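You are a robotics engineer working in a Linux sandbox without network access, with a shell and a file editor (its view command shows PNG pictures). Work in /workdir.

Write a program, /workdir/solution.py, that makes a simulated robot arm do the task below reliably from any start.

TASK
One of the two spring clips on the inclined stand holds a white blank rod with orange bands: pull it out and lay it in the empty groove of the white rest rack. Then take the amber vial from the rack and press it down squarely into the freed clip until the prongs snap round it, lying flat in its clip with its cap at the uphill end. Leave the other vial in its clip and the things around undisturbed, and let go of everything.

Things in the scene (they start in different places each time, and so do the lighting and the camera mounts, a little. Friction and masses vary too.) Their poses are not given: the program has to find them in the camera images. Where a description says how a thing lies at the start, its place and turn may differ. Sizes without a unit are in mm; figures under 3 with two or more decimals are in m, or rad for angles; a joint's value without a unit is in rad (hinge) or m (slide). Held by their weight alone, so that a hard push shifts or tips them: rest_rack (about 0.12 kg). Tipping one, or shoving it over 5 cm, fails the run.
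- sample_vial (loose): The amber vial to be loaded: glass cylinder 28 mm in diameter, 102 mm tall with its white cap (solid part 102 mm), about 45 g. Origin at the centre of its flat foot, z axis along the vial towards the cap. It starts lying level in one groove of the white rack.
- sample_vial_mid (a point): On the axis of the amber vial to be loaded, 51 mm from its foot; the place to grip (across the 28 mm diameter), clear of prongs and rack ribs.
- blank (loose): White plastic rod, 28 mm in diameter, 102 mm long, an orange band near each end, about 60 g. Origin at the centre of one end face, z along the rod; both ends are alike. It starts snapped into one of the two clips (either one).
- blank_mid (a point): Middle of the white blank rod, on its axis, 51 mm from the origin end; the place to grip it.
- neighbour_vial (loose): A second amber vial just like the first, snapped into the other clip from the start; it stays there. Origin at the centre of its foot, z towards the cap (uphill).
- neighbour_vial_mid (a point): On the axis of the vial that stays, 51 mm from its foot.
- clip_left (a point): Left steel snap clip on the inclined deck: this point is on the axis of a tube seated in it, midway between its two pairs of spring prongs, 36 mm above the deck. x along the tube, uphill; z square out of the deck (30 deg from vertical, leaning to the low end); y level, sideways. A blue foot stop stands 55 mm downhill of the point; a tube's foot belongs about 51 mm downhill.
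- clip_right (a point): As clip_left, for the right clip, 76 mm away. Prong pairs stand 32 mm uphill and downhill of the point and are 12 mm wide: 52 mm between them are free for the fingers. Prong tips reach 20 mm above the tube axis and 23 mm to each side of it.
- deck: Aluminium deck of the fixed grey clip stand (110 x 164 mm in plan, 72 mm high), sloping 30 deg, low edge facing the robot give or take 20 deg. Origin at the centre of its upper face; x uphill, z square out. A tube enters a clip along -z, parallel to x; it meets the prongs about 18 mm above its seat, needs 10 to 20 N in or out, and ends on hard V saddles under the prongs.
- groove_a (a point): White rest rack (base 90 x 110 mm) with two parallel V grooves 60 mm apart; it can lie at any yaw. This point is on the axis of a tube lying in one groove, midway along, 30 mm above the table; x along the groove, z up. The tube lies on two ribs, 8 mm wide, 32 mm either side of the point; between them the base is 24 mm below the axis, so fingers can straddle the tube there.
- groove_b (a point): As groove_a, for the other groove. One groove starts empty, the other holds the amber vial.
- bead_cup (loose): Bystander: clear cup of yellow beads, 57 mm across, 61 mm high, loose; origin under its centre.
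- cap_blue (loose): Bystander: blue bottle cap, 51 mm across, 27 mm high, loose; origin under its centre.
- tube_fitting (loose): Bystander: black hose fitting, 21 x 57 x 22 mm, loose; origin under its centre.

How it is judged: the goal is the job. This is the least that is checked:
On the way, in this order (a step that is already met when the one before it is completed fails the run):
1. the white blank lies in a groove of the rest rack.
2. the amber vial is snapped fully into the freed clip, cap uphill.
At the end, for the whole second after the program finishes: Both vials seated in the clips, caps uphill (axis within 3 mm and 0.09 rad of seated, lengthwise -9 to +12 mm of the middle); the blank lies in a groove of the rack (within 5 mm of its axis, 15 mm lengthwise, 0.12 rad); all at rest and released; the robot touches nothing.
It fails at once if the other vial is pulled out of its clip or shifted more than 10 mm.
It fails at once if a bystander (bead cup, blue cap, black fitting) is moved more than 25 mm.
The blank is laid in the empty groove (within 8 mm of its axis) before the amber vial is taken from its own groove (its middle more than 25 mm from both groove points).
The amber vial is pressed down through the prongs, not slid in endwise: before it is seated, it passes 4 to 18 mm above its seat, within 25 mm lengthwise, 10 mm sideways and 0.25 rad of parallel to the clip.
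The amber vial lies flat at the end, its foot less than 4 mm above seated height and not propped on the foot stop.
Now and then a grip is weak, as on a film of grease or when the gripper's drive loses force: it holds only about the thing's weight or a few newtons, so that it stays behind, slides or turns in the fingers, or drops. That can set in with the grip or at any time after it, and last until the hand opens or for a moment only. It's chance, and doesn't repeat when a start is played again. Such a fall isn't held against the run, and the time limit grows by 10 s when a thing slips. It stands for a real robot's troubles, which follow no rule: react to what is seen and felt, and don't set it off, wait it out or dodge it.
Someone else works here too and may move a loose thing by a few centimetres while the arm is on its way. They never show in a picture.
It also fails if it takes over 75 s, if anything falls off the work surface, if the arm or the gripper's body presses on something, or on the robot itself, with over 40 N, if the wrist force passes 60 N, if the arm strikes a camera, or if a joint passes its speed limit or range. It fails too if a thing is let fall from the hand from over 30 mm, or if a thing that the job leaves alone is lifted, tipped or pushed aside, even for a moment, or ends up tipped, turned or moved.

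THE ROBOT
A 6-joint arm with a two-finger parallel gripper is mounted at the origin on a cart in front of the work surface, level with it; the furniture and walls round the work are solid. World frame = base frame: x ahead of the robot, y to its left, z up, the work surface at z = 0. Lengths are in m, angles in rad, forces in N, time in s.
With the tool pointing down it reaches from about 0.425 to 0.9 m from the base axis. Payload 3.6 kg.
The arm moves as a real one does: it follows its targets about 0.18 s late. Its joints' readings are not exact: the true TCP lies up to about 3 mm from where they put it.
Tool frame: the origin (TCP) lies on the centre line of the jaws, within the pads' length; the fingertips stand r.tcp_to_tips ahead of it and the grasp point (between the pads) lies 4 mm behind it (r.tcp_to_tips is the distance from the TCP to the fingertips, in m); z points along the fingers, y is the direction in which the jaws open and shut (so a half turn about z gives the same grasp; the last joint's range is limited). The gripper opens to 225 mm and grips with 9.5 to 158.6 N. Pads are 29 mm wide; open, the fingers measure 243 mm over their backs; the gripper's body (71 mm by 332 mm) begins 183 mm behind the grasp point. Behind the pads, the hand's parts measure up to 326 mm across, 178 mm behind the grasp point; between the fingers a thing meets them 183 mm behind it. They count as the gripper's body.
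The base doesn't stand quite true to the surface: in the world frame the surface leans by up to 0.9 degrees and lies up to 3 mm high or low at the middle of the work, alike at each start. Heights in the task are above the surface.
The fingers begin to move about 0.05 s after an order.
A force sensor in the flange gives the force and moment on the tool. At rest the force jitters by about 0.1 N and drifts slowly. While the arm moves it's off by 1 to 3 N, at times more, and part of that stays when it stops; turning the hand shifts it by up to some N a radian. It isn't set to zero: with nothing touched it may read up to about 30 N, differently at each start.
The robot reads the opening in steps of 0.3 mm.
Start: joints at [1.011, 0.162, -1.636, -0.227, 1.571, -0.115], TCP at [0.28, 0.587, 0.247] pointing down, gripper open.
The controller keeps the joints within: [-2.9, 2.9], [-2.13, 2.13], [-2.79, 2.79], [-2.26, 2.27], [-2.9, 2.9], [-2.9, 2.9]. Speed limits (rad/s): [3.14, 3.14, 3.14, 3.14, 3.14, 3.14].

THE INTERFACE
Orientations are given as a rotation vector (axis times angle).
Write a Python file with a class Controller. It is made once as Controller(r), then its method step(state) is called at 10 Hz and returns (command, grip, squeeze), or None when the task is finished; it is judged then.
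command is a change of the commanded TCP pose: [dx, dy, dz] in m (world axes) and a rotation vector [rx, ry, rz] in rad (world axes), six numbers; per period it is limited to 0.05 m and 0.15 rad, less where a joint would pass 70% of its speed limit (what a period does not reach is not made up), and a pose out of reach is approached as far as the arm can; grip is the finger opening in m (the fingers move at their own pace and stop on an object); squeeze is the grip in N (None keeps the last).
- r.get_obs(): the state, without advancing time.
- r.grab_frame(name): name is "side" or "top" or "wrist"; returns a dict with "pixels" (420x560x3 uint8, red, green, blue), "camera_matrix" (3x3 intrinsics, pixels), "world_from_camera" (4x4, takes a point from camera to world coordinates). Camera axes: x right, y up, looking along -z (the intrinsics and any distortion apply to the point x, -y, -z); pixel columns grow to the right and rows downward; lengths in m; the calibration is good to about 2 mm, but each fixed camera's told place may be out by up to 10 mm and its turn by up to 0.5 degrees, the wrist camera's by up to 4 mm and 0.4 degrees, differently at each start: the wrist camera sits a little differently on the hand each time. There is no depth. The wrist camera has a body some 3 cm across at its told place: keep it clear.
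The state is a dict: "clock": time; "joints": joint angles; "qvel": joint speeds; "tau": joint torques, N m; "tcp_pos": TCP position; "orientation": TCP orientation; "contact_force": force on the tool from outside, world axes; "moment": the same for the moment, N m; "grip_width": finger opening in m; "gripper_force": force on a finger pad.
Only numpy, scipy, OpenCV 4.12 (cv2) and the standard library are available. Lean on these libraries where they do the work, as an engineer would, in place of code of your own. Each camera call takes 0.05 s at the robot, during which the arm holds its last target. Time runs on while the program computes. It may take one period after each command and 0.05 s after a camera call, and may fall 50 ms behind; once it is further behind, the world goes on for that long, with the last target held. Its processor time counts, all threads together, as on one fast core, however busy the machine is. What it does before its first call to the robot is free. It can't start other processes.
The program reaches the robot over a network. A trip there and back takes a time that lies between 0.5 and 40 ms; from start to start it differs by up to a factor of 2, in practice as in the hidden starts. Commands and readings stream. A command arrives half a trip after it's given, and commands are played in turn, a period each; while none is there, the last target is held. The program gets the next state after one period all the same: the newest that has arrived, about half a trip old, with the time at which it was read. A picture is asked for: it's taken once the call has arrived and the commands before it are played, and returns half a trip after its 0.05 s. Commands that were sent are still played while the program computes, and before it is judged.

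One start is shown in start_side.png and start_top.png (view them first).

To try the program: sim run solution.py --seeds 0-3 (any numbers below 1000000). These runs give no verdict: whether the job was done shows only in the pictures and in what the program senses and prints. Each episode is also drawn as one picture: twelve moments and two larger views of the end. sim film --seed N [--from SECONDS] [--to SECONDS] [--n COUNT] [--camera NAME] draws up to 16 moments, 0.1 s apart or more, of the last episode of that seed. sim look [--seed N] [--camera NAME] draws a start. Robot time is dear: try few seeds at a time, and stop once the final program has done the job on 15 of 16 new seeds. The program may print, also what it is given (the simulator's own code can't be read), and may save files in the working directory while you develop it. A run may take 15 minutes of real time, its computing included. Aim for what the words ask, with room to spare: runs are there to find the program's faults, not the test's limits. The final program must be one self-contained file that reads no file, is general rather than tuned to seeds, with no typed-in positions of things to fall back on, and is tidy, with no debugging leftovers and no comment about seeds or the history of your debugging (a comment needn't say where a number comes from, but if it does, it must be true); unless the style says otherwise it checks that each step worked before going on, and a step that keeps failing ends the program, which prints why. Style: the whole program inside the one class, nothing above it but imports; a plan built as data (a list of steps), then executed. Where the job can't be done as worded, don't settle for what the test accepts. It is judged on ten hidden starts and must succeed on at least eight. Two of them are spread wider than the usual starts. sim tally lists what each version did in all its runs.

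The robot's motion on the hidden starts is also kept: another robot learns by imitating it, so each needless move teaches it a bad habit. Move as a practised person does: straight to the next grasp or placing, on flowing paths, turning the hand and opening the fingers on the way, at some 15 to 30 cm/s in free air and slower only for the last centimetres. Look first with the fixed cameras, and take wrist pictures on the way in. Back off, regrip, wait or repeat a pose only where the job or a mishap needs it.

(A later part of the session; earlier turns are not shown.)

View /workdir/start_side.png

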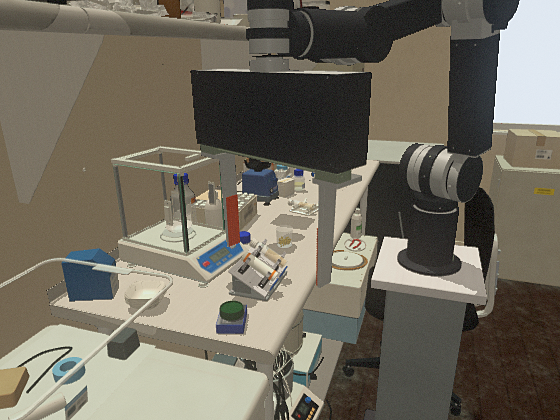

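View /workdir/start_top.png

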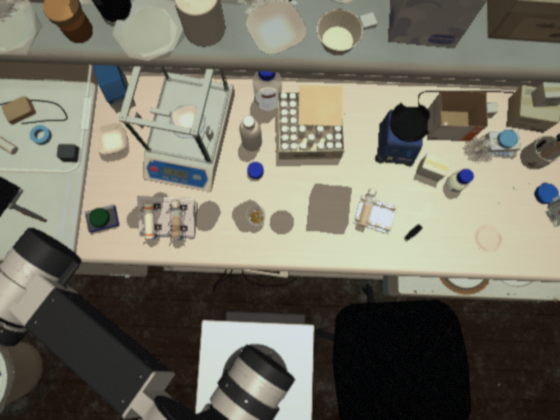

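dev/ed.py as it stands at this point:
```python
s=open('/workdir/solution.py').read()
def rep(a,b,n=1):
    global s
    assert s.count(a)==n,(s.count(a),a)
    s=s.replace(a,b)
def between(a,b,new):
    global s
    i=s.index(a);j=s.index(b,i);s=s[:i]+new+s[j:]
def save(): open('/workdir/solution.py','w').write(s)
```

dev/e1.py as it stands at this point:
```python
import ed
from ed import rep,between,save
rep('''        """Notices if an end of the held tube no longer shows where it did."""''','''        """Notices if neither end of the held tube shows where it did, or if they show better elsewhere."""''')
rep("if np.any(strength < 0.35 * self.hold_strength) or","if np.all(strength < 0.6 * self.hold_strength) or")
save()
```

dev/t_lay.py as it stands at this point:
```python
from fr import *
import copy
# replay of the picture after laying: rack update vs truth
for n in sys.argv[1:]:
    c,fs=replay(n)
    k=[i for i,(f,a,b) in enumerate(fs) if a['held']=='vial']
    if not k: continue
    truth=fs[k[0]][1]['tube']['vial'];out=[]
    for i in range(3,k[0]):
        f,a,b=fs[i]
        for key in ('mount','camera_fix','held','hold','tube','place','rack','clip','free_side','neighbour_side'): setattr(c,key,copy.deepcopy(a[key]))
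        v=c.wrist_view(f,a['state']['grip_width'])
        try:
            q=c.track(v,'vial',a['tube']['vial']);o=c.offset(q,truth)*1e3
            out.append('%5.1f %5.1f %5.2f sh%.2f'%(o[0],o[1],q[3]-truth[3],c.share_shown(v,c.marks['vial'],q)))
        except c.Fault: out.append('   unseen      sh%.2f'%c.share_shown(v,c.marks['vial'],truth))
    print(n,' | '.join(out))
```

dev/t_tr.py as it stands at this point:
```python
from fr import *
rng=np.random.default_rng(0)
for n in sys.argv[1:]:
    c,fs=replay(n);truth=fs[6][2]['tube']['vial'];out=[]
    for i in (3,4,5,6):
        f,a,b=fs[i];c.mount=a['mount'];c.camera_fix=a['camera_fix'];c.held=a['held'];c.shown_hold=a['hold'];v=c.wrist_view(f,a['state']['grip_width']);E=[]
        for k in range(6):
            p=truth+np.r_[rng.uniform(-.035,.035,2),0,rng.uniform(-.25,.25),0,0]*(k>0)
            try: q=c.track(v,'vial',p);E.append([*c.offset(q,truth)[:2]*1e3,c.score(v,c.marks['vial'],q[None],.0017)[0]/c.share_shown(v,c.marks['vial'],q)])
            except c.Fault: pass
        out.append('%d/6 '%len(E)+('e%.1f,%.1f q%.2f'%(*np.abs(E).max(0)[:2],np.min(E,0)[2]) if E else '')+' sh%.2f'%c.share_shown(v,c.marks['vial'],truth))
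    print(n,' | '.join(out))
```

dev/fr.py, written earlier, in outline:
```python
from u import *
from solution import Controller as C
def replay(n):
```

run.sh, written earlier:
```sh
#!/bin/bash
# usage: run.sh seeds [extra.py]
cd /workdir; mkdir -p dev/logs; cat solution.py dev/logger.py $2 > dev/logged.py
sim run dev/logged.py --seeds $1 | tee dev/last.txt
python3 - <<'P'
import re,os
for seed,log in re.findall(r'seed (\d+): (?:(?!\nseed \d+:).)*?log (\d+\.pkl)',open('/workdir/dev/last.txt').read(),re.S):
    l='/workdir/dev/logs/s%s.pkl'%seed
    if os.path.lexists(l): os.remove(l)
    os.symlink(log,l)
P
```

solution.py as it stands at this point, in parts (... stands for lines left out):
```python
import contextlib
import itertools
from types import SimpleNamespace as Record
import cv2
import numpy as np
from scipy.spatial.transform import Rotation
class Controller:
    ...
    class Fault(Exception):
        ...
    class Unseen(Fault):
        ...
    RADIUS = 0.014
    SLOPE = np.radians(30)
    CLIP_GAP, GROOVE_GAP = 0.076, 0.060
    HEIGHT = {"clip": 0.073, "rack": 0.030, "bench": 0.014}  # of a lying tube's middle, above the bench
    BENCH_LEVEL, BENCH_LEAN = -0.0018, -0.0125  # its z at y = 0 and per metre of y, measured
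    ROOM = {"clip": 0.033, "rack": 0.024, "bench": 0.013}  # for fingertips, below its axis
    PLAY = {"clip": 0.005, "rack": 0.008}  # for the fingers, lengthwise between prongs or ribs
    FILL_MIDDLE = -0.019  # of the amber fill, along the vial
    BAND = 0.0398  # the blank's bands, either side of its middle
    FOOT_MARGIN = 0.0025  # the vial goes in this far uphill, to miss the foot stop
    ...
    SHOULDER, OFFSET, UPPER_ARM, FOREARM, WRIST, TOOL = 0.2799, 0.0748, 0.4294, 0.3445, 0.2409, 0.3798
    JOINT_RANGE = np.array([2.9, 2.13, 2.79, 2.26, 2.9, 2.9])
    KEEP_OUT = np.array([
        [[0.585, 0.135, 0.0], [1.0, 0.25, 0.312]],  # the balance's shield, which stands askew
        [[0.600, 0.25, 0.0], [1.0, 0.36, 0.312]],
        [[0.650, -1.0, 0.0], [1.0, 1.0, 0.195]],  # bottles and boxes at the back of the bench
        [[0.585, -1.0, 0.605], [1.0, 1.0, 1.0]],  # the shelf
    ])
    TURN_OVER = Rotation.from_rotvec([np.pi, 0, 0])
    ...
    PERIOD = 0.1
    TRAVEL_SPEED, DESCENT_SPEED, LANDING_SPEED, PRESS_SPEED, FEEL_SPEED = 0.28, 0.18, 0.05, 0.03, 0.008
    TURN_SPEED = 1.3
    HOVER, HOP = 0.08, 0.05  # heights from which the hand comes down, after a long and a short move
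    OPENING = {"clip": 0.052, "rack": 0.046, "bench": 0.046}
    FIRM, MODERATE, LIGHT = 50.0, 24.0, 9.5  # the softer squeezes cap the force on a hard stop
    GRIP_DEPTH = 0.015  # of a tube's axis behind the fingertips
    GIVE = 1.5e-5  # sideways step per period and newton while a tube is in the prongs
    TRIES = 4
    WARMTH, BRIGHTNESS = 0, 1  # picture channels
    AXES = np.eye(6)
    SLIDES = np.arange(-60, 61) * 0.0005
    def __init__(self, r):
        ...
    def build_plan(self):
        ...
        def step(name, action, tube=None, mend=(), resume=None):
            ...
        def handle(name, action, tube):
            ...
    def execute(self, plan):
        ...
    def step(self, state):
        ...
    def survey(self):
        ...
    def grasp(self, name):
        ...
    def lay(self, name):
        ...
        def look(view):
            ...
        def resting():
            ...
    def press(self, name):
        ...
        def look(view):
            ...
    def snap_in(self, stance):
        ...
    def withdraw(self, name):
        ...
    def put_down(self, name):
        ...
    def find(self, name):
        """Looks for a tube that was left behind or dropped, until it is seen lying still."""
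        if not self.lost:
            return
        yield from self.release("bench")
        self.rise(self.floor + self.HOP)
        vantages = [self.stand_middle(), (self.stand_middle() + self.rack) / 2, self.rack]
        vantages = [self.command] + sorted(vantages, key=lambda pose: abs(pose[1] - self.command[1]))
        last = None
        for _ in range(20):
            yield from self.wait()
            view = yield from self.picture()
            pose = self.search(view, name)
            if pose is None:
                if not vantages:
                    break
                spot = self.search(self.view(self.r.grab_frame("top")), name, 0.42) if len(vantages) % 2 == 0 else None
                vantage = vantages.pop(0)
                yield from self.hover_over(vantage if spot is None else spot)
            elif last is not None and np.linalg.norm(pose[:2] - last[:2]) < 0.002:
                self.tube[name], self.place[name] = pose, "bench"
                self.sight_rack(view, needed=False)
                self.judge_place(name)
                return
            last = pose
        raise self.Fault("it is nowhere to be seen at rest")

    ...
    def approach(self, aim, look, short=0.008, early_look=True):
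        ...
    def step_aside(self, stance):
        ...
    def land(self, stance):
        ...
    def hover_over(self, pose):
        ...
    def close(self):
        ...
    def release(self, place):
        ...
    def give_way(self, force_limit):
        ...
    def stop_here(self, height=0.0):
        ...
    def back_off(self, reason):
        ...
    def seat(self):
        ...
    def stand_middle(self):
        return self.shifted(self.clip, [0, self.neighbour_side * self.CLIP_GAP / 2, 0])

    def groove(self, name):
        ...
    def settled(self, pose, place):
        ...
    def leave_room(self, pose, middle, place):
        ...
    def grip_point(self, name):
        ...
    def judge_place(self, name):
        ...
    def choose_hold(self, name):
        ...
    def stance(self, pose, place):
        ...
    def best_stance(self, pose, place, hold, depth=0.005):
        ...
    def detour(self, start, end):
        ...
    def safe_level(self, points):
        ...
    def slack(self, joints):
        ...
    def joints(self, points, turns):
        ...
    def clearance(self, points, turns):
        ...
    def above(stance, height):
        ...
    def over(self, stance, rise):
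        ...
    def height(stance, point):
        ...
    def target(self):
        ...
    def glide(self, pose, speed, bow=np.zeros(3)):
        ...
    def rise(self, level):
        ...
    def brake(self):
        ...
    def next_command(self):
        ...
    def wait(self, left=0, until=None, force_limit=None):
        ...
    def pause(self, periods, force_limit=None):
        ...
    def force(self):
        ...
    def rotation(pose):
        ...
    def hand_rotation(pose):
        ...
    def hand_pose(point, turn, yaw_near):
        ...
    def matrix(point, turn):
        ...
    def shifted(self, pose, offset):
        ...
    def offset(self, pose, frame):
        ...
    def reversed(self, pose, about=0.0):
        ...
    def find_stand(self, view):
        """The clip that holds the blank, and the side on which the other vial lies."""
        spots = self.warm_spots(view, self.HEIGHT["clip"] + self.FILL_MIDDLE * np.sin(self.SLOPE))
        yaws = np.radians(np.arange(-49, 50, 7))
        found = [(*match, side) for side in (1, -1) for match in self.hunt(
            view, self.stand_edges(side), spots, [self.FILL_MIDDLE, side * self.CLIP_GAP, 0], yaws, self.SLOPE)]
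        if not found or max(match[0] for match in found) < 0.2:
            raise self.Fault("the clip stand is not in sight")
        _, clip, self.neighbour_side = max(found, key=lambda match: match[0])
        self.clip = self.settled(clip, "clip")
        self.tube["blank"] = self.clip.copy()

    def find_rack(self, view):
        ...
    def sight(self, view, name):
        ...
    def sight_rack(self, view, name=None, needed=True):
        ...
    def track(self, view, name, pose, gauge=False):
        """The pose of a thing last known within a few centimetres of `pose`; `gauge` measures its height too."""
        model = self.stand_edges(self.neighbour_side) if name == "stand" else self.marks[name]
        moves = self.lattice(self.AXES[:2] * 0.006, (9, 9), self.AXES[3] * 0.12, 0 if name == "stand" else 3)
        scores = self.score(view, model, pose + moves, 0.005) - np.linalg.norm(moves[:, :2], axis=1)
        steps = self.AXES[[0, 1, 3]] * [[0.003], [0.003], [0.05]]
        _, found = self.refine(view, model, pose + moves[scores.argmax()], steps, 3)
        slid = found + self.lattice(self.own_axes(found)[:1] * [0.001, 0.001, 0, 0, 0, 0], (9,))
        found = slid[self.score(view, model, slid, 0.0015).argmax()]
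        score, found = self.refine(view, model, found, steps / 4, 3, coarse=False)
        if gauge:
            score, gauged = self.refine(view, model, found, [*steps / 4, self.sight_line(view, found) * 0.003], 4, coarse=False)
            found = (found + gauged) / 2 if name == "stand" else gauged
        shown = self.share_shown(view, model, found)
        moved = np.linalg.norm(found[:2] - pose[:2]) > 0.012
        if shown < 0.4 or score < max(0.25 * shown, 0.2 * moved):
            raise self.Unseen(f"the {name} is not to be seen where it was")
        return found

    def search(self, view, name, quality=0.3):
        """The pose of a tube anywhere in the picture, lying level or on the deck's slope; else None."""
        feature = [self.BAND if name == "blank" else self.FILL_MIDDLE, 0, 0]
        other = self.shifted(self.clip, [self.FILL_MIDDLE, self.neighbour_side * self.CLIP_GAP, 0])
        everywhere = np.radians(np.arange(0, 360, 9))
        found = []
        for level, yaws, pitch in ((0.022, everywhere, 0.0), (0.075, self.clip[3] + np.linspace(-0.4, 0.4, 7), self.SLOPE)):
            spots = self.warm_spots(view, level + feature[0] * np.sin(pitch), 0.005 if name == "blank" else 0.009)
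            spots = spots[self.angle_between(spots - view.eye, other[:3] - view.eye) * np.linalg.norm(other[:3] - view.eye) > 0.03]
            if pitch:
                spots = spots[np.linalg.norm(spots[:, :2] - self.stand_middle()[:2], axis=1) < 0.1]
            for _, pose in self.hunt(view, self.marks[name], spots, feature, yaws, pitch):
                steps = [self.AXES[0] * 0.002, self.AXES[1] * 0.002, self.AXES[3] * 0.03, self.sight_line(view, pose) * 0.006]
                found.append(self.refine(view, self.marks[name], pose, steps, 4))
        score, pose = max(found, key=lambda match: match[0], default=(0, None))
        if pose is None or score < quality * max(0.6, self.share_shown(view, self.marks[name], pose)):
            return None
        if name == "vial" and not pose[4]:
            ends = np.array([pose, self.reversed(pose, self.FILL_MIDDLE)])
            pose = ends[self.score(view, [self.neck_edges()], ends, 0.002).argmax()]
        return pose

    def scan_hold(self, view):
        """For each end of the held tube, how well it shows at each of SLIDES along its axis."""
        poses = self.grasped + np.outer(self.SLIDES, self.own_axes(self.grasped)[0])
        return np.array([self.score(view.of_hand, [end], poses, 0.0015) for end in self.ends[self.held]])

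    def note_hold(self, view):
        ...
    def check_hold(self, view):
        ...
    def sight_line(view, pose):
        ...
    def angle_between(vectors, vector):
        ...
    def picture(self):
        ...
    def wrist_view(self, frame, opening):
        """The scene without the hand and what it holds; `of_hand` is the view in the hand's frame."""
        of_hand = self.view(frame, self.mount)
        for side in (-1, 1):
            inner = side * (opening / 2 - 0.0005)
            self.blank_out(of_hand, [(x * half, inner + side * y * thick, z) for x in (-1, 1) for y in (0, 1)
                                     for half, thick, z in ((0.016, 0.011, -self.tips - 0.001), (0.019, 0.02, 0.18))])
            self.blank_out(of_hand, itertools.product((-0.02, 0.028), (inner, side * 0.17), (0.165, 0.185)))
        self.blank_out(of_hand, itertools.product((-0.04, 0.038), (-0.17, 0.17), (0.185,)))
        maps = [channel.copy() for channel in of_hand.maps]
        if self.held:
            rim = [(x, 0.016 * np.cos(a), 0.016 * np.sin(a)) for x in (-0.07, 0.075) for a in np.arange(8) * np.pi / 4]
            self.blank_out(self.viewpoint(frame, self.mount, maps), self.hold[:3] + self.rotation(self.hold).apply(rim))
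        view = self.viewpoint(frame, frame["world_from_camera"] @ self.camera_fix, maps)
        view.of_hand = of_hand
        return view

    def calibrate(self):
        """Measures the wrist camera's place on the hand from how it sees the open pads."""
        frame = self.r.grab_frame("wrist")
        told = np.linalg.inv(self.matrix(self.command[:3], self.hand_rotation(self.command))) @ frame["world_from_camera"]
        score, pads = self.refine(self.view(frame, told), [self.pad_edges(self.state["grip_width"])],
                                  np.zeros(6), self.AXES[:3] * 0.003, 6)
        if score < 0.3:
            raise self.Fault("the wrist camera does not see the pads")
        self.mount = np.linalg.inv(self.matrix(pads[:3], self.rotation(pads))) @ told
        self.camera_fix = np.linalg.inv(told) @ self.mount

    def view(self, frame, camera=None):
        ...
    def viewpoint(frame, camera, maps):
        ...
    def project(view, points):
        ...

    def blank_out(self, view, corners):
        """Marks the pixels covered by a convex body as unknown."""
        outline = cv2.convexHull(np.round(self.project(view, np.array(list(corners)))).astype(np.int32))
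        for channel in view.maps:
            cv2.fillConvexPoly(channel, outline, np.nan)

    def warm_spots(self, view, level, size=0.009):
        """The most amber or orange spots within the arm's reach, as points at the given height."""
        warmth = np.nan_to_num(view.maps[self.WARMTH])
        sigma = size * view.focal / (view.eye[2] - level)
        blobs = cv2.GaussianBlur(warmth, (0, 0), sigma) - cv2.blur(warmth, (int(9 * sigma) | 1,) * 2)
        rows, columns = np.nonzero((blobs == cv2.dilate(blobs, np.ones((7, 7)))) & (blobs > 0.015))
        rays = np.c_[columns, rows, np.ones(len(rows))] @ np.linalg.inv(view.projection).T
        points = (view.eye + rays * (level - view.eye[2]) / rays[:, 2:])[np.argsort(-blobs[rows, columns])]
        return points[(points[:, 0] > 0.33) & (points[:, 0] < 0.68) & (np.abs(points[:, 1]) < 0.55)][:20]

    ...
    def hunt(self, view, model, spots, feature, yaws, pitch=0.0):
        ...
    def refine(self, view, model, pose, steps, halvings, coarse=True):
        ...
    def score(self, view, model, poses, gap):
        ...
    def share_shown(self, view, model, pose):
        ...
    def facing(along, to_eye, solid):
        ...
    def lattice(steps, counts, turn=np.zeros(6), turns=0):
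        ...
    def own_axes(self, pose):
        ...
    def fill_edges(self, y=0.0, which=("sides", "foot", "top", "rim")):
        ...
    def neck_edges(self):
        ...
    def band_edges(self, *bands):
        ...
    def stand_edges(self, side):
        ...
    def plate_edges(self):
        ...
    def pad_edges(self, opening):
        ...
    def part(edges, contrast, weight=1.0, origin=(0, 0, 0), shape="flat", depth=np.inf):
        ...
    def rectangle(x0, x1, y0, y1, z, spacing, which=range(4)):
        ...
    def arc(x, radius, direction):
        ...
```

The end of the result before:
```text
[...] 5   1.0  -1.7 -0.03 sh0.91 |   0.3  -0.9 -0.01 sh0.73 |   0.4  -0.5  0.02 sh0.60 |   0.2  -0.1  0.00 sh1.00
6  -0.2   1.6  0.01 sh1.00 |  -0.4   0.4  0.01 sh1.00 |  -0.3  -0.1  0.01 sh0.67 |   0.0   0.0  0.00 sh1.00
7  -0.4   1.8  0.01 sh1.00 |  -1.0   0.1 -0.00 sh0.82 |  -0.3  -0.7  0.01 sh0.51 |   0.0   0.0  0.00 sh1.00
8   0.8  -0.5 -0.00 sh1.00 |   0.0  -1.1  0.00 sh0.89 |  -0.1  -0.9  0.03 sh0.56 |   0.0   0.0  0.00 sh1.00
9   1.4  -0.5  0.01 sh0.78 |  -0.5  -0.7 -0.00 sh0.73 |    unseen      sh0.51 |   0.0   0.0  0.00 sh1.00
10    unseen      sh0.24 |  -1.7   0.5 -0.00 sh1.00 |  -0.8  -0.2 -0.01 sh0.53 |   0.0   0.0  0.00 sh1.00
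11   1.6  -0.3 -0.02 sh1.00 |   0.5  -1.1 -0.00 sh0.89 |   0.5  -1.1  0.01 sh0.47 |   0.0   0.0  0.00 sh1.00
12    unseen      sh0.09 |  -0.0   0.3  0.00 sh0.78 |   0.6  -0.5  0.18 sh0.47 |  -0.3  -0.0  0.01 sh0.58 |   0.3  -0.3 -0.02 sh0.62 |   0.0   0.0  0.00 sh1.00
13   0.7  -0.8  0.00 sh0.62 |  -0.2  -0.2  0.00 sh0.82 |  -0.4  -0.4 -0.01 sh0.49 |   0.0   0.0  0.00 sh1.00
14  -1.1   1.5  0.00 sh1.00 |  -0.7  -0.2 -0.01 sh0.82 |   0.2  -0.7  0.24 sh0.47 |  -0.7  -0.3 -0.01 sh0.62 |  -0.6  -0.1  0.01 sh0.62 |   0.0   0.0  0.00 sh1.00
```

```bash
cd /workdir/dev && cat > e1.py <<'E'
from ed import rep,between,save
rep('''        if gauge:
            score, gauged''','''        if self.share_shown(view, model, found) < 0.7:  # a half-hidden thing counts as unturned unless plainly not
            unturned = self.refine(view, model, pose, steps[:2] / 2, 4, coarse=False)
            score, found = unturned if unturned[0] > 0.7 * score else (score, found)
        if gauge:
            score, gauged''')
save()
E
python3 e1.py; python3 t_lay.py 3 4 5 6 7 8 9 10 11 12 13 14; python3 t_tr.py 3 4 5 6 7 8 9 10 11 13
```

```text
3    unseen      sh0.00 |  -0.3   0.1  0.00 sh0.80 |   0.1   0.3  0.00 sh0.53 |  -0.2  -0.1  0.00 sh1.00
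4  -3.1   1.2  0.00 sh0.60 |  -0.7   0.1  0.01 sh1.00 |  -0.3   0.5  0.01 sh0.71 |   0.2   0.1  0.00 sh1.00
5   1.0  -1.7 -0.03 sh0.91 |   0.3  -0.9 -0.01 sh0.73 |   0.4  -0.5  0.02 sh0.60 |   0.2  -0.1  0.00 sh1.00
6  -0.2   1.6  0.01 sh1.00 |  -0.4   0.4  0.01 sh1.00 |  -0.3  -0.1  0.01 sh0.67 |   0.0   0.0  0.00 sh1.00
7  -0.4   1.8  0.01 sh1.00 |  -1.0   0.1 -0.00 sh0.82 |  -0.3  -0.7 -0.00 sh0.51 |   0.0   0.0  0.00 sh1.00
8   0.8  -0.5 -0.00 sh1.00 |   0.0  -1.1  0.00 sh0.89 |  -0.4  -1.2  0.00 sh0.56 |   0.0   0.0  0.00 sh1.00
9   1.4  -0.5  0.01 sh0.78 |  -0.5  -0.7 -0.00 sh0.73 |  -0.9   0.1 -0.00 sh0.49 |   0.0   0.0  0.00 sh1.00
10    unseen      sh0.24 |  -1.7   0.5 -0.00 sh1.00 |  -0.8  -0.2 -0.00 sh0.53 |   0.0   0.0  0.00 sh1.00
11   1.6  -0.3 -0.02 sh1.00 |   0.5  -1.1 -0.00 sh0.89 |   0.3  -1.2 -0.00 sh0.47 |   0.0   0.0  0.00 sh1.00
12    unseen      sh0.09 |  -0.0   0.3  0.00 sh0.78 |   0.2  -0.4  0.00 sh0.44 |  -0.0   0.3  0.18 sh0.56 |   0.2   0.5  0.18 sh0.60 |   0.0   0.0  0.00 sh1.00
13   0.7  -1.0 -0.01 sh0.62 |  -0.2  -0.2  0.00 sh0.82 |  -0.4  -0.2  0.00 sh0.51 |   0.0   0.0  0.00 sh1.00
14  -1.1   1.5  0.00 sh1.00 |  -0.7  -0.2 -0.01 sh0.82 |  -0.1  -0.4 -0.01 sh0.49 |  -0.7  -0.3 -0.01 sh0.62 |  -0.6  -0.1  0.01 sh0.62 |   0.0   0.0  0.00 sh1.00
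3 0/6  sh0.00 | 6/6 e0.7,0.2 q0.49 sh0.80 | 6/6 e0.6,0.3 q0.43 sh0.53 | 6/6 e0.3,0.1 q0.48 sh1.00
4 6/6 e3.3,5.2 q0.38 sh0.58 | 6/6 e1.0,0.4 q0.41 sh1.00 | 6/6 e0.8,0.6 q0.38 sh0.71 | 6/6 e0.2,0.1 q0.44 sh1.00
5 6/6 e1.2,0.9 q0.42 sh0.87 | 6/6 e0.1,0.6 q0.35 sh0.73 | 6/6 e25.0,64.9 q0.29 sh0.60 | 6/6 e0.2,0.1 q0.40 sh1.00
6 6/6 e0.4,2.0 q0.55 sh1.00 | 6/6 e1.2,0.9 q0.41 sh1.00 | 6/6 e0.9,0.7 q0.38 sh0.67 | 6/6 e0.1,0.1 q0.44 sh1.00
7 6/6 e0.4,1.9 q0.54 sh1.00 | 6/6 e0.8,0.2 q0.45 sh0.82 | 2/6 e14.4,73.6 q0.30 sh0.51 | 6/6 e0.1,0.1 q0.52 sh1.00
8 6/6 e0.7,0.7 q0.54 sh1.00 | 6/6 e0.4,0.9 q0.41 sh0.91 | 6/6 e27.2,60.6 q0.29 sh0.58 | 6/6 e0.2,0.1 q0.43 sh1.00
9 6/6 e1.3,0.7 q0.45 sh0.78 | 6/6 e0.4,0.9 q0.39 sh0.73 | 4/6 e28.5,58.7 q0.27 sh0.51 | 6/6 e0.1,0.2 q0.42 sh1.00
10 0/6  sh0.20 | 6/6 e1.1,0.3 q0.39 sh1.00 | 2/6 e54.0,59.0 q0.30 sh0.53 | 6/6 e0.2,0.2 q0.40 sh1.00
11 6/6 e1.7,0.2 q0.37 sh1.00 | 6/6 e0.3,1.0 q0.40 sh0.91 | 3/6 e41.5,63.7 q0.30 sh0.49 | 6/6 e0.1,0.1 q0.41 sh1.00
13 6/6 e0.6,1.4 q0.41 sh0.62 | 6/6 e0.3,0.2 q0.42 sh0.82 | 2/6 e50.1,62.2 q0.33 sh0.51 | 6/6 e0.1,0.2 q0.45 sh1.00
```

```bash
cd /workdir/dev && cat > t_wm.py <<'E'
from fr import *
for n in range(3,15):
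    c,fs=replay(n);out=[]
    for i in (5,6):
        f,a,b=fs[i];c.mount=a['mount'];c.camera_fix=a['camera_fix'];c.held=None;v=c.wrist_view(f,a['state']['grip_width'])
        def samp(pose,xs):
            P=np.array([(x,y,np.sqrt(.0135**2-y*y)) for x in xs for y in np.linspace(-.008,.008,5)])
            px=np.float32(c.project(v,pose[:3]+c.rotation(pose).apply(P)));w=cv2.remap(v.maps[0],px[None],None,cv2.INTER_NEAREST,borderValue=np.nan);return np.nanpercentile(w,[10,50,95]).round(2)
        out.append('fill %s band %s'%(samp(b['tube']['vial'],np.linspace(-.042,.005,12)),samp(b['tube']['blank'],[-.0398,.0398])))
    f,a,b=fs[1];v=c.wrist_view(f,a['state']['grip_width'])
    print(n,*out,'nb',samp(c.shifted(b['clip'],[0,b['neighbour_side']*.076,0]),np.linspace(-.042,.005,12)))
E
python3 t_wm.py 2>&1 | grep -v Warn
```

```text
3 fill [0.13 0.13 0.14] band [0.62 0.71 0.77] fill [0.17 0.19 0.2 ] band [0.65 0.72 0.79] nb [0.09 0.14 0.18]
4 fill [0.04 0.11 0.13] band [0.57 0.6  0.71] fill [0.07 0.11 0.13] band [0.45 0.47 0.52] nb [0.06 0.11 0.15]
5 fill [-0.01  0.08  0.12] band [0.51 0.72 0.8 ] fill [0.   0.09 0.1 ] band [0.55 0.72 0.76] nb [0.12 0.17 0.21]
6 fill [0.03 0.12 0.14] band [0.42 0.63 0.82] fill [0.07 0.12 0.13] band [0.33 0.49 0.69] nb [0.05 0.12 0.17]
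7 fill [0.04 0.1  0.14] band [0.65 0.74 0.76] fill [0.11 0.12 0.14] band [0.7  0.73 0.76] nb [0.08 0.14 0.17]
8 fill [0.06 0.11 0.12] band [0.6  0.7  0.78] fill [0.09 0.11 0.13] band [0.34 0.63 0.7 ] nb [0.07 0.12 0.16]
9 fill [0.08 0.11 0.12] band [0.52 0.6  0.68] fill [0.1  0.11 0.12] band [0.53 0.62 0.66] nb [0.08 0.12 0.15]
10 fill [0.03 0.14 0.15] band [0.54 0.68 0.86] fill [0.09 0.13 0.14] band [0.7  0.77 0.83] nb [0.05 0.13 0.17]
11 fill [0.11 0.14 0.15] band [0.74 0.82 0.86] fill [0.13 0.13 0.14] band [0.47 0.63 0.77] nb [-0.04  0.11  0.17]
12 fill [0.13 0.15 0.15] band [0.8  0.85 0.86] fill [0.14 0.15 0.16] band [0.77 0.84 0.86] nb [0.07 0.12 0.18]
13 fill [0.11 0.15 0.17] band [0.69 0.73 0.79] fill [0.13 0.14 0.16] band [0.65 0.68 0.78] nb [0.07 0.13 0.17]
14 fill [0.15 0.16 0.17] band [0.62 0.7  0.73] fill [0.13 0.14 0.15] band [0.59 0.66 0.69] nb [0.05 0.12 0.15]
```

```bash
cd /workdir/dev && cat > e1.py <<'E'
from ed import rep,between,save
rep('''        model = self.stand_edges(self.neighbour_side) if name == "stand" else self.marks[name]
''','''        view = self.without_orange(view) if name == "vial" else view
        model = self.stand_edges(self.neighbour_side) if name == "stand" else self.marks[name]
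''')
rep('''        feature = [self.BAND if name == "blank" else self.FILL_MIDDLE, 0, 0]
''','''        view = self.without_orange(view) if name == "vial" else view
        feature = [self.BAND if name == "blank" else self.FILL_MIDDLE, 0, 0]
''')
rep('''    def warm_spots(self''','''    def without_orange(self, view):
        """The view with the blank's bands, which are far warmer than amber, marked as unknown."""
        orange = cv2.dilate(np.uint8(view.maps[self.WARMTH] > 0.4), np.ones((7, 7)))
        return Record(**{**vars(view), "maps": [np.where(orange, np.float32("nan"), channel) for channel in view.maps]})

    def warm_spots(self''')
save()
E
python3 e1.py; python3 t_lay.py 3 4 5 6 7 8 9 10 11 12 13 14; python3 t_tr.py 3 4 5 6 7 8 9 10 11 13
cat > t_s.py <<'E'
from fr import *
import copy,time
for n in sys.argv[1:]:
    L=load(n);top=[e for e in L if e[0]=='frame' and e[1]=='top'][0][2]
    c,fs=replay(n);out=[]
    for i,names in ((1,['blank']),(5,['blank','vial']),(6,['blank','vial']),(-1,['vial'])):
        f,a,b=fs[i]
        for key in ('mount','camera_fix','held','hold','tube','place','rack','clip','free_side','neighbour_side'): setattr(c,key,copy.deepcopy(b[key]))
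        c.held=None;v=c.wrist_view(f,a['state']['grip_width'])
        for nm in names:
            t=time.process_time();p=c.search(v,nm);t=time.process_time()-t
            out.append(nm[0]+(' None' if p is None else ' %s %.2f'%((c.offset(p,b['tube'][nm])*1e3).round(0),(p[3]-b['tube'][nm][3]+1.57)%(3.1416 if nm=='blank' else 6.283)-1.57)))
    p=c.search(c.view(top),'vial',.42);out.append('top '+('None' if p is None else str((c.offset(p,fs[6][2]['tube']['vial'])*1e3).round(0))))
    print(n,' | '.join(out),'%.0fms'%(t*1e3))
E
python3 t_s.py 3 4 5 6 11 13
```

```text
3    unseen      sh0.00 |  -0.3   0.1  0.00 sh0.80 |   0.1   0.3  0.00 sh0.53 |  -0.2  -0.1  0.00 sh1.00
4  -3.1   1.2  0.00 sh0.60 |  -0.7   0.1  0.01 sh1.00 |  -0.3   0.5  0.01 sh0.71 |   0.2   0.1  0.00 sh1.00
5   1.0  -1.7 -0.03 sh0.91 |   0.3  -0.9 -0.01 sh0.73 |   0.4  -0.5  0.02 sh0.60 |   0.2  -0.1  0.00 sh1.00
6  -0.2   1.6  0.01 sh1.00 |  -0.4   0.4  0.01 sh1.00 |  -0.3  -0.1  0.01 sh0.67 |   0.0   0.0  0.00 sh1.00
7  -0.4   1.8  0.01 sh1.00 |  -1.0   0.1 -0.00 sh0.82 |  -0.3  -0.7 -0.00 sh0.51 |   0.0   0.0  0.00 sh1.00
8   0.8  -0.5 -0.00 sh1.00 |   0.0  -1.1  0.00 sh0.89 |  -0.4  -1.2  0.00 sh0.56 |   0.0   0.0  0.00 sh1.00
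9   1.4  -0.5  0.01 sh0.78 |  -0.5  -0.7 -0.00 sh0.73 |  -0.9   0.1 -0.00 sh0.49 |   0.0   0.0  0.00 sh1.00
10    unseen      sh0.24 |  -1.7   0.5 -0.00 sh1.00 |  -0.8  -0.2 -0.00 sh0.53 |   0.0   0.0  0.00 sh1.00
11   1.6  -0.3 -0.02 sh1.00 |   0.5  -1.1 -0.00 sh0.89 |   0.3  -1.2 -0.00 sh0.47 |   0.0   0.0  0.00 sh1.00
12    unseen      sh0.09 |  -0.0   0.3  0.00 sh0.78 |   0.2  -0.4  0.00 sh0.44 |  -0.0   0.3  0.18 sh0.56 |   0.2   0.5  0.18 sh0.60 |   0.0   0.0  0.00 sh1.00
13   0.7  -1.0 -0.01 sh0.62 |  -0.2  -0.2  0.00 sh0.82 |  -0.4  -0.2  0.00 sh0.51 |   0.0   0.0  0.00 sh1.00
14  -1.1   1.5  0.00 sh1.00 |  -0.7  -0.2 -0.01 sh0.82 |  -0.1  -0.4 -0.01 sh0.49 |  -0.7  -0.3 -0.01 sh0.62 |  -0.6  -0.1  0.01 sh0.62 |   0.0   0.0  0.00 sh1.00
3 0/6  sh0.00 | 6/6 e0.7,0.2 q0.49 sh0.80 | 6/6 e0.6,0.3 q0.43 sh0.53 | 6/6 e0.3,0.1 q0.48 sh1.00
4 6/6 e3.3,5.2 q0.38 sh0.58 | 6/6 e1.0,0.4 q0.41 sh1.00 | 6/6 e0.8,0.6 q0.38 sh0.71 | 6/6 e0.2,0.1 q0.44 sh1.00
5 6/6 e1.2,0.9 q0.42 sh0.87 | 6/6 e0.1,0.6 q0.35 sh0.73 | 6/6 e0.3,0.6 q0.34 sh0.60 | 6/6 e0.2,0.1 q0.40 sh1.00
6 6/6 e0.4,2.0 q0.55 sh1.00 | 6/6 e1.2,0.9 q0.41 sh1.00 | 6/6 e0.9,0.7 q0.38 sh0.67 | 6/6 e0.1,0.1 q0.44 sh1.00
7 6/6 e0.4,1.9 q0.54 sh1.00 | 6/6 e0.8,0.2 q0.45 sh0.82 | 2/6 e14.4,73.6 q0.30 sh0.51 | 6/6 e0.1,0.1 q0.52 sh1.00
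8 6/6 e0.7,0.7 q0.54 sh1.00 | 6/6 e0.4,0.9 q0.41 sh0.91 | 6/6 e0.9,0.8 q0.36 sh0.58 | 6/6 e0.2,0.1 q0.43 sh1.00
9 6/6 e1.3,0.7 q0.45 sh0.78 | 6/6 e0.4,0.9 q0.39 sh0.73 | 2/6 e0.8,0.2 q0.35 sh0.51 | 6/6 e0.1,0.2 q0.42 sh1.00
10 0/6  sh0.20 | 6/6 e1.1,0.3 q0.39 sh1.00 | 1/6 e0.2,0.6 q0.37 sh0.53 | 6/6 e0.2,0.2 q0.40 sh1.00
11 6/6 e1.7,0.2 q0.37 sh1.00 | 6/6 e0.3,1.0 q0.40 sh0.91 | 1/6 e0.6,1.3 q0.34 sh0.49 | 6/6 e0.1,0.1 q0.41 sh1.00
13 6/6 e0.6,1.4 q0.41 sh0.62 | 6/6 e0.3,0.2 q0.42 sh0.82 | 1/6 e0.4,0.2 q0.39 sh0.51 | 6/6 e0.1,0.2 q0.45 sh1.00
3 b [-21.   2. -35.] 0.03 | b [ 0.  0. -1.] -0.02 | v [-2.  0. -2.] -0.01 | b [-1. -1. -3.] 0.00 | v [2. 0. 4.] -0.00 | v [ -6.   1. -19.] 0.01 | top [  1.   4. -12.] 100ms
4 b [-30.   3. -45.] 0.04 | b [-0.  0. -1.] 0.01 | v [-4.  3. -6.] 0.00 | b [ 0. -0. -3.] 0.02 | v [ 1. -0.  1.] 0.00 | v [ -4.   1. -14.] 0.02 | top [  2. -15.   8.] 108ms
5 b [-14.   2. -25.] 0.03 | b [ 0. -0. -1.] -0.05 | v [ 5.  2. -5.] -0.01 | b [ 1.  0. -0.] -0.04 | v [-0.  0. -0.] 0.00 | v [-0.  0. -1.] -0.00 | top [ -3.  -3. -13.] 94ms
6 b [-40.   4. -54.] 0.04 | b [-0.  0. -2.] -0.03 | v [ -9.   6. -11.] -0.06 | b [-1. -0. -5.] -0.02 | v [ 0. -0.  0.] -0.00 | v [-41.   1.  -5.] 3.17 | top [ 4. -3. 13.] 98ms
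11 b [-32.   4. -48.] 0.05 | b [-0.  0. -1.] -0.01 | v [-115. -305.  -29.] 4.63 | b [ 1.  1. -1.] -0.01 | v [ 1. -0.  2.] -0.00 | v [-14.   2. -33.] 0.01 | top [  6.  -4. -19.] 96ms
13 b [-32.   3. -48.] 0.03 | b [-0. -0. -0.] 0.01 | v None | b [-0. -1. -2.] 0.02 | v [ 2. -0.  2.] 0.00 | v [ -6.   1. -20.] 0.02 | top [-13. -11.  -5.] 92ms
```

```bash
cd /workdir/dev && cat > e1.py <<'E'
from ed import rep,between,save
rep('''            if pitch:
                spots = spots[np.linalg.norm(spots[:, :2] - self.stand_middle()[:2], axis=1) < 0.1]
''','')
rep('''                found.append(self.refine(view, self.marks[name], pose, steps, 4))
''','''                match = self.refine(view, self.marks[name], pose, steps, 4)
                if self.seen_against_deck(view, match[1]) == bool(pitch):
                    found.append(match)
''')
rep('''    def scan_hold(self''','''    def seen_against_deck(self, view, pose):
        deck = self.shifted(self.stand_middle(), [0, 0, -0.036])
        eye, point = self.offset(view.eye, deck), self.offset(pose, deck)
        hit = eye + (point - eye) * eye[2] / (eye[2] - point[2])
        return abs(hit[0]) < 0.064 and abs(hit[1]) < 0.082

    def scan_hold(self''')
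rep('''        score, pose = max(found, key=lambda match: match[0], default=(0, None))
''','''        score, pose = max(found, key=lambda match: match[0], default=(0, None))
        self.dbg = score
''')
save()
E
python3 e1.py; sed -i "s/out.append(nm\[0\]+/out.append(nm[0]+'%.2f'%c.dbg+/; s/out.append('top '+/out.append('top %.2f'%c.dbg+/" t_s.py; python3 t_s.py 3 4 5 6 11 12 13 14
```

```text
3 b0.70 [0. 0. 0.] 0.00 | b0.71 [ 0.  0. -1.] -0.02 | v0.26 [-2.  0. -2.] -0.01 | b0.58 [-1. -1. -3.] 0.00 | v0.50 [2. 0. 4.] -0.00 | v0.48 [ 3. -0.  4.] -0.01 | top 0.56[  1.   4. -12.] 80ms
4 b0.64 [-1.  0. -1.] 0.00 | b0.63 [-0.  0. -1.] 0.01 | v0.29 [-4.  3. -6.] 0.00 | b0.47 [ 0. -0. -3.] 0.02 | v0.45 [ 1. -0.  1.] 0.00 | v0.44 [ 0. -0.  0.] -0.00 | top 0.59[  2. -15.   8.] 98ms
5 b0.75 [-1.  1. -1.] -0.00 | b0.72 [ 0. -0. -1.] -0.05 | v0.23 [ 5.  2. -5.] -0.01 | b0.50 [ 1.  0. -0.] -0.04 | v0.41 [-0.  0. -0.] 0.00 | v0.52 [-0.  0. -1.] -0.00 | top 0.68[ -3.  -3. -13.] 91ms
6 b0.66 [-0.  0.  0.] 0.00 | b0.63 [-0.  0. -2.] -0.03 | v0.27 [ -9.   6. -11.] -0.06 | b0.53 [-1. -0. -5.] -0.02 | v0.45 [ 0. -0.  0.] -0.00 | v0.44 [ 3. -0.  4.] 0.01 | top 0.52[ 4. -3. 13.] 80ms
11 b0.63 [-0.  1. -0.] 0.01 | b0.65 [-0.  0. -1.] -0.01 | v0.20 [-115. -305.  -29.] 4.63 | b0.52 [ 1.  1. -1.] -0.01 | v0.42 [ 1. -0.  2.] -0.00 | v0.35 [19. -0. 11.] 0.03 | top 0.54[  6.  -4. -19.] 108ms
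12 b0.75 [-0.  0. -0.] -0.00 | b0.73 [0. 0. 0.] 0.00 | v0.13 None | b0.76 [0. 0. 0.] 0.00 | v0.29 [-1.  1. -0.] -0.17 | v0.50 [-0.  0. -1.] -0.01 | top 0.60[-15.  -2. -23.] 93ms
13 b0.63 [-1.  0. -2.] 0.00 | b0.62 [-0. -0. -0.] 0.01 | v0.19 None | b0.51 [-0. -1. -2.] 0.02 | v0.46 [ 2. -0.  2.] 0.00 | v0.47 [ 1. -0.  1.] -0.01 | top 0.53[-13. -11.  -5.] 94ms
14 b0.56 [-1.  0. -3.] 0.00 | b0.60 [-0. -0. -0.] -0.00 | v0.20 None | b0.61 [-0.  0.  0.] 0.00 | v0.25 [-10.   4. -20.] -0.28 | v0.40 [ 2. -0.  3.] -0.02 | top 0.55[15.  2. -3.] 81ms
```

```bash
cd /workdir/dev && cat > e1.py <<'E'
from ed import rep,between,save
rep('''        self.dbg = score
''','')
rep("def search(self, view, name, quality=0.3):","def search(self, view, name, quality):")
rep("if pose is None or score < quality * max(0.6, self.share_shown(view, self.marks[name], pose)):","if score < quality:")
rep("pose = self.search(view, name)\n","pose = self.search(view, name, 0.38 if name == \"blank\" else 0.32)\n")
save()
E
python3 e1.py
cat > x2.py <<'E'

_L = Controller
class Controller(_L):
    """blank stays behind in the clip; rack believed 35 mm off; vial stays behind in the rack"""
    done=set(); t0=None; cur=None
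    def step(s,st):
        out=_L.step(s,st)
        if out is None: return out
        if s.held and s.held not in s.done and s.t0 is None:
            s.t0=st['clock']; s.cur=s.held
        if s.t0 is not None:
            if st['clock']<s.t0+(1.0 if s.cur=='blank' else 0.7): return out[0],0.031,out[2]
            s.done.add(s.cur); s.t0=None
            if s.cur=='blank':
                d=np.array([0.025,-0.025,0,0,0,0]); s.rack=s.rack+d; s.tube['vial']=s.tube['vial']+d
        return out
E
cat > x3.py <<'E'

_L = Controller
class Controller(_L):
    """each tube leaves the fingers once, in mid carry"""
    done=set(); n=0
    def step(s,st):
        out=_L.step(s,st)
        if out is None: return out
        if s.held and s.held not in s.done:
            a=(st['tcp_pos'][1]-s.clip[1])/(s.rack[1]-s.clip[1])
            if 0.4<a<0.7: s.done.add(s.held); s.n=3
        if s.n>0:
            s.n-=1; return out[0],0.033,out[2]
        return out
E
cd /workdir; dev/run.sh 15-16 dev/x2.py
```

```text
seed 15: ran (24.57 s, 0.49 s of it while the program computed)
  peaks (forces smoothed over 0.04 s; joint_speed as a share of its limit): {'wrist_N': 16.64, 'joint_speed': 0.32}
  printed:
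    log 1799222590983.pkl
    5.2 s: could not lay the blank in the rack: it slipped out of the fingers
    14.6 s: could not press the vial into the clip: it has shifted in the fingers
    14.8 s: could not put the vial down: it slipped out of the fingers
    Done: the blank lies in the rack and the vial is seated in the clip.
seed 16: ran (28.64 s, 0.68 s of it while the program computed)
  peaks (forces smoothed over 0.04 s; joint_speed as a share of its limit): {'wrist_N': 20.27, 'joint_speed': 0.3}
  printed:
    log 1799222590926.pkl
    7.5 s: could not lay the blank in the rack: it slipped out of the fingers
    17.6 s: could not press the vial into the clip: it has shifted in the fingers
    17.8 s: could not put the vial down: it slipped out of the fingers
    Done: the blank lies in the rack and the vial is seated in the clip.
seed 15 drawn, picture: /workdir/pics/film_21_15.png
seed 16 drawn, picture: /workdir/pics/film_21_16.png
2 run
```

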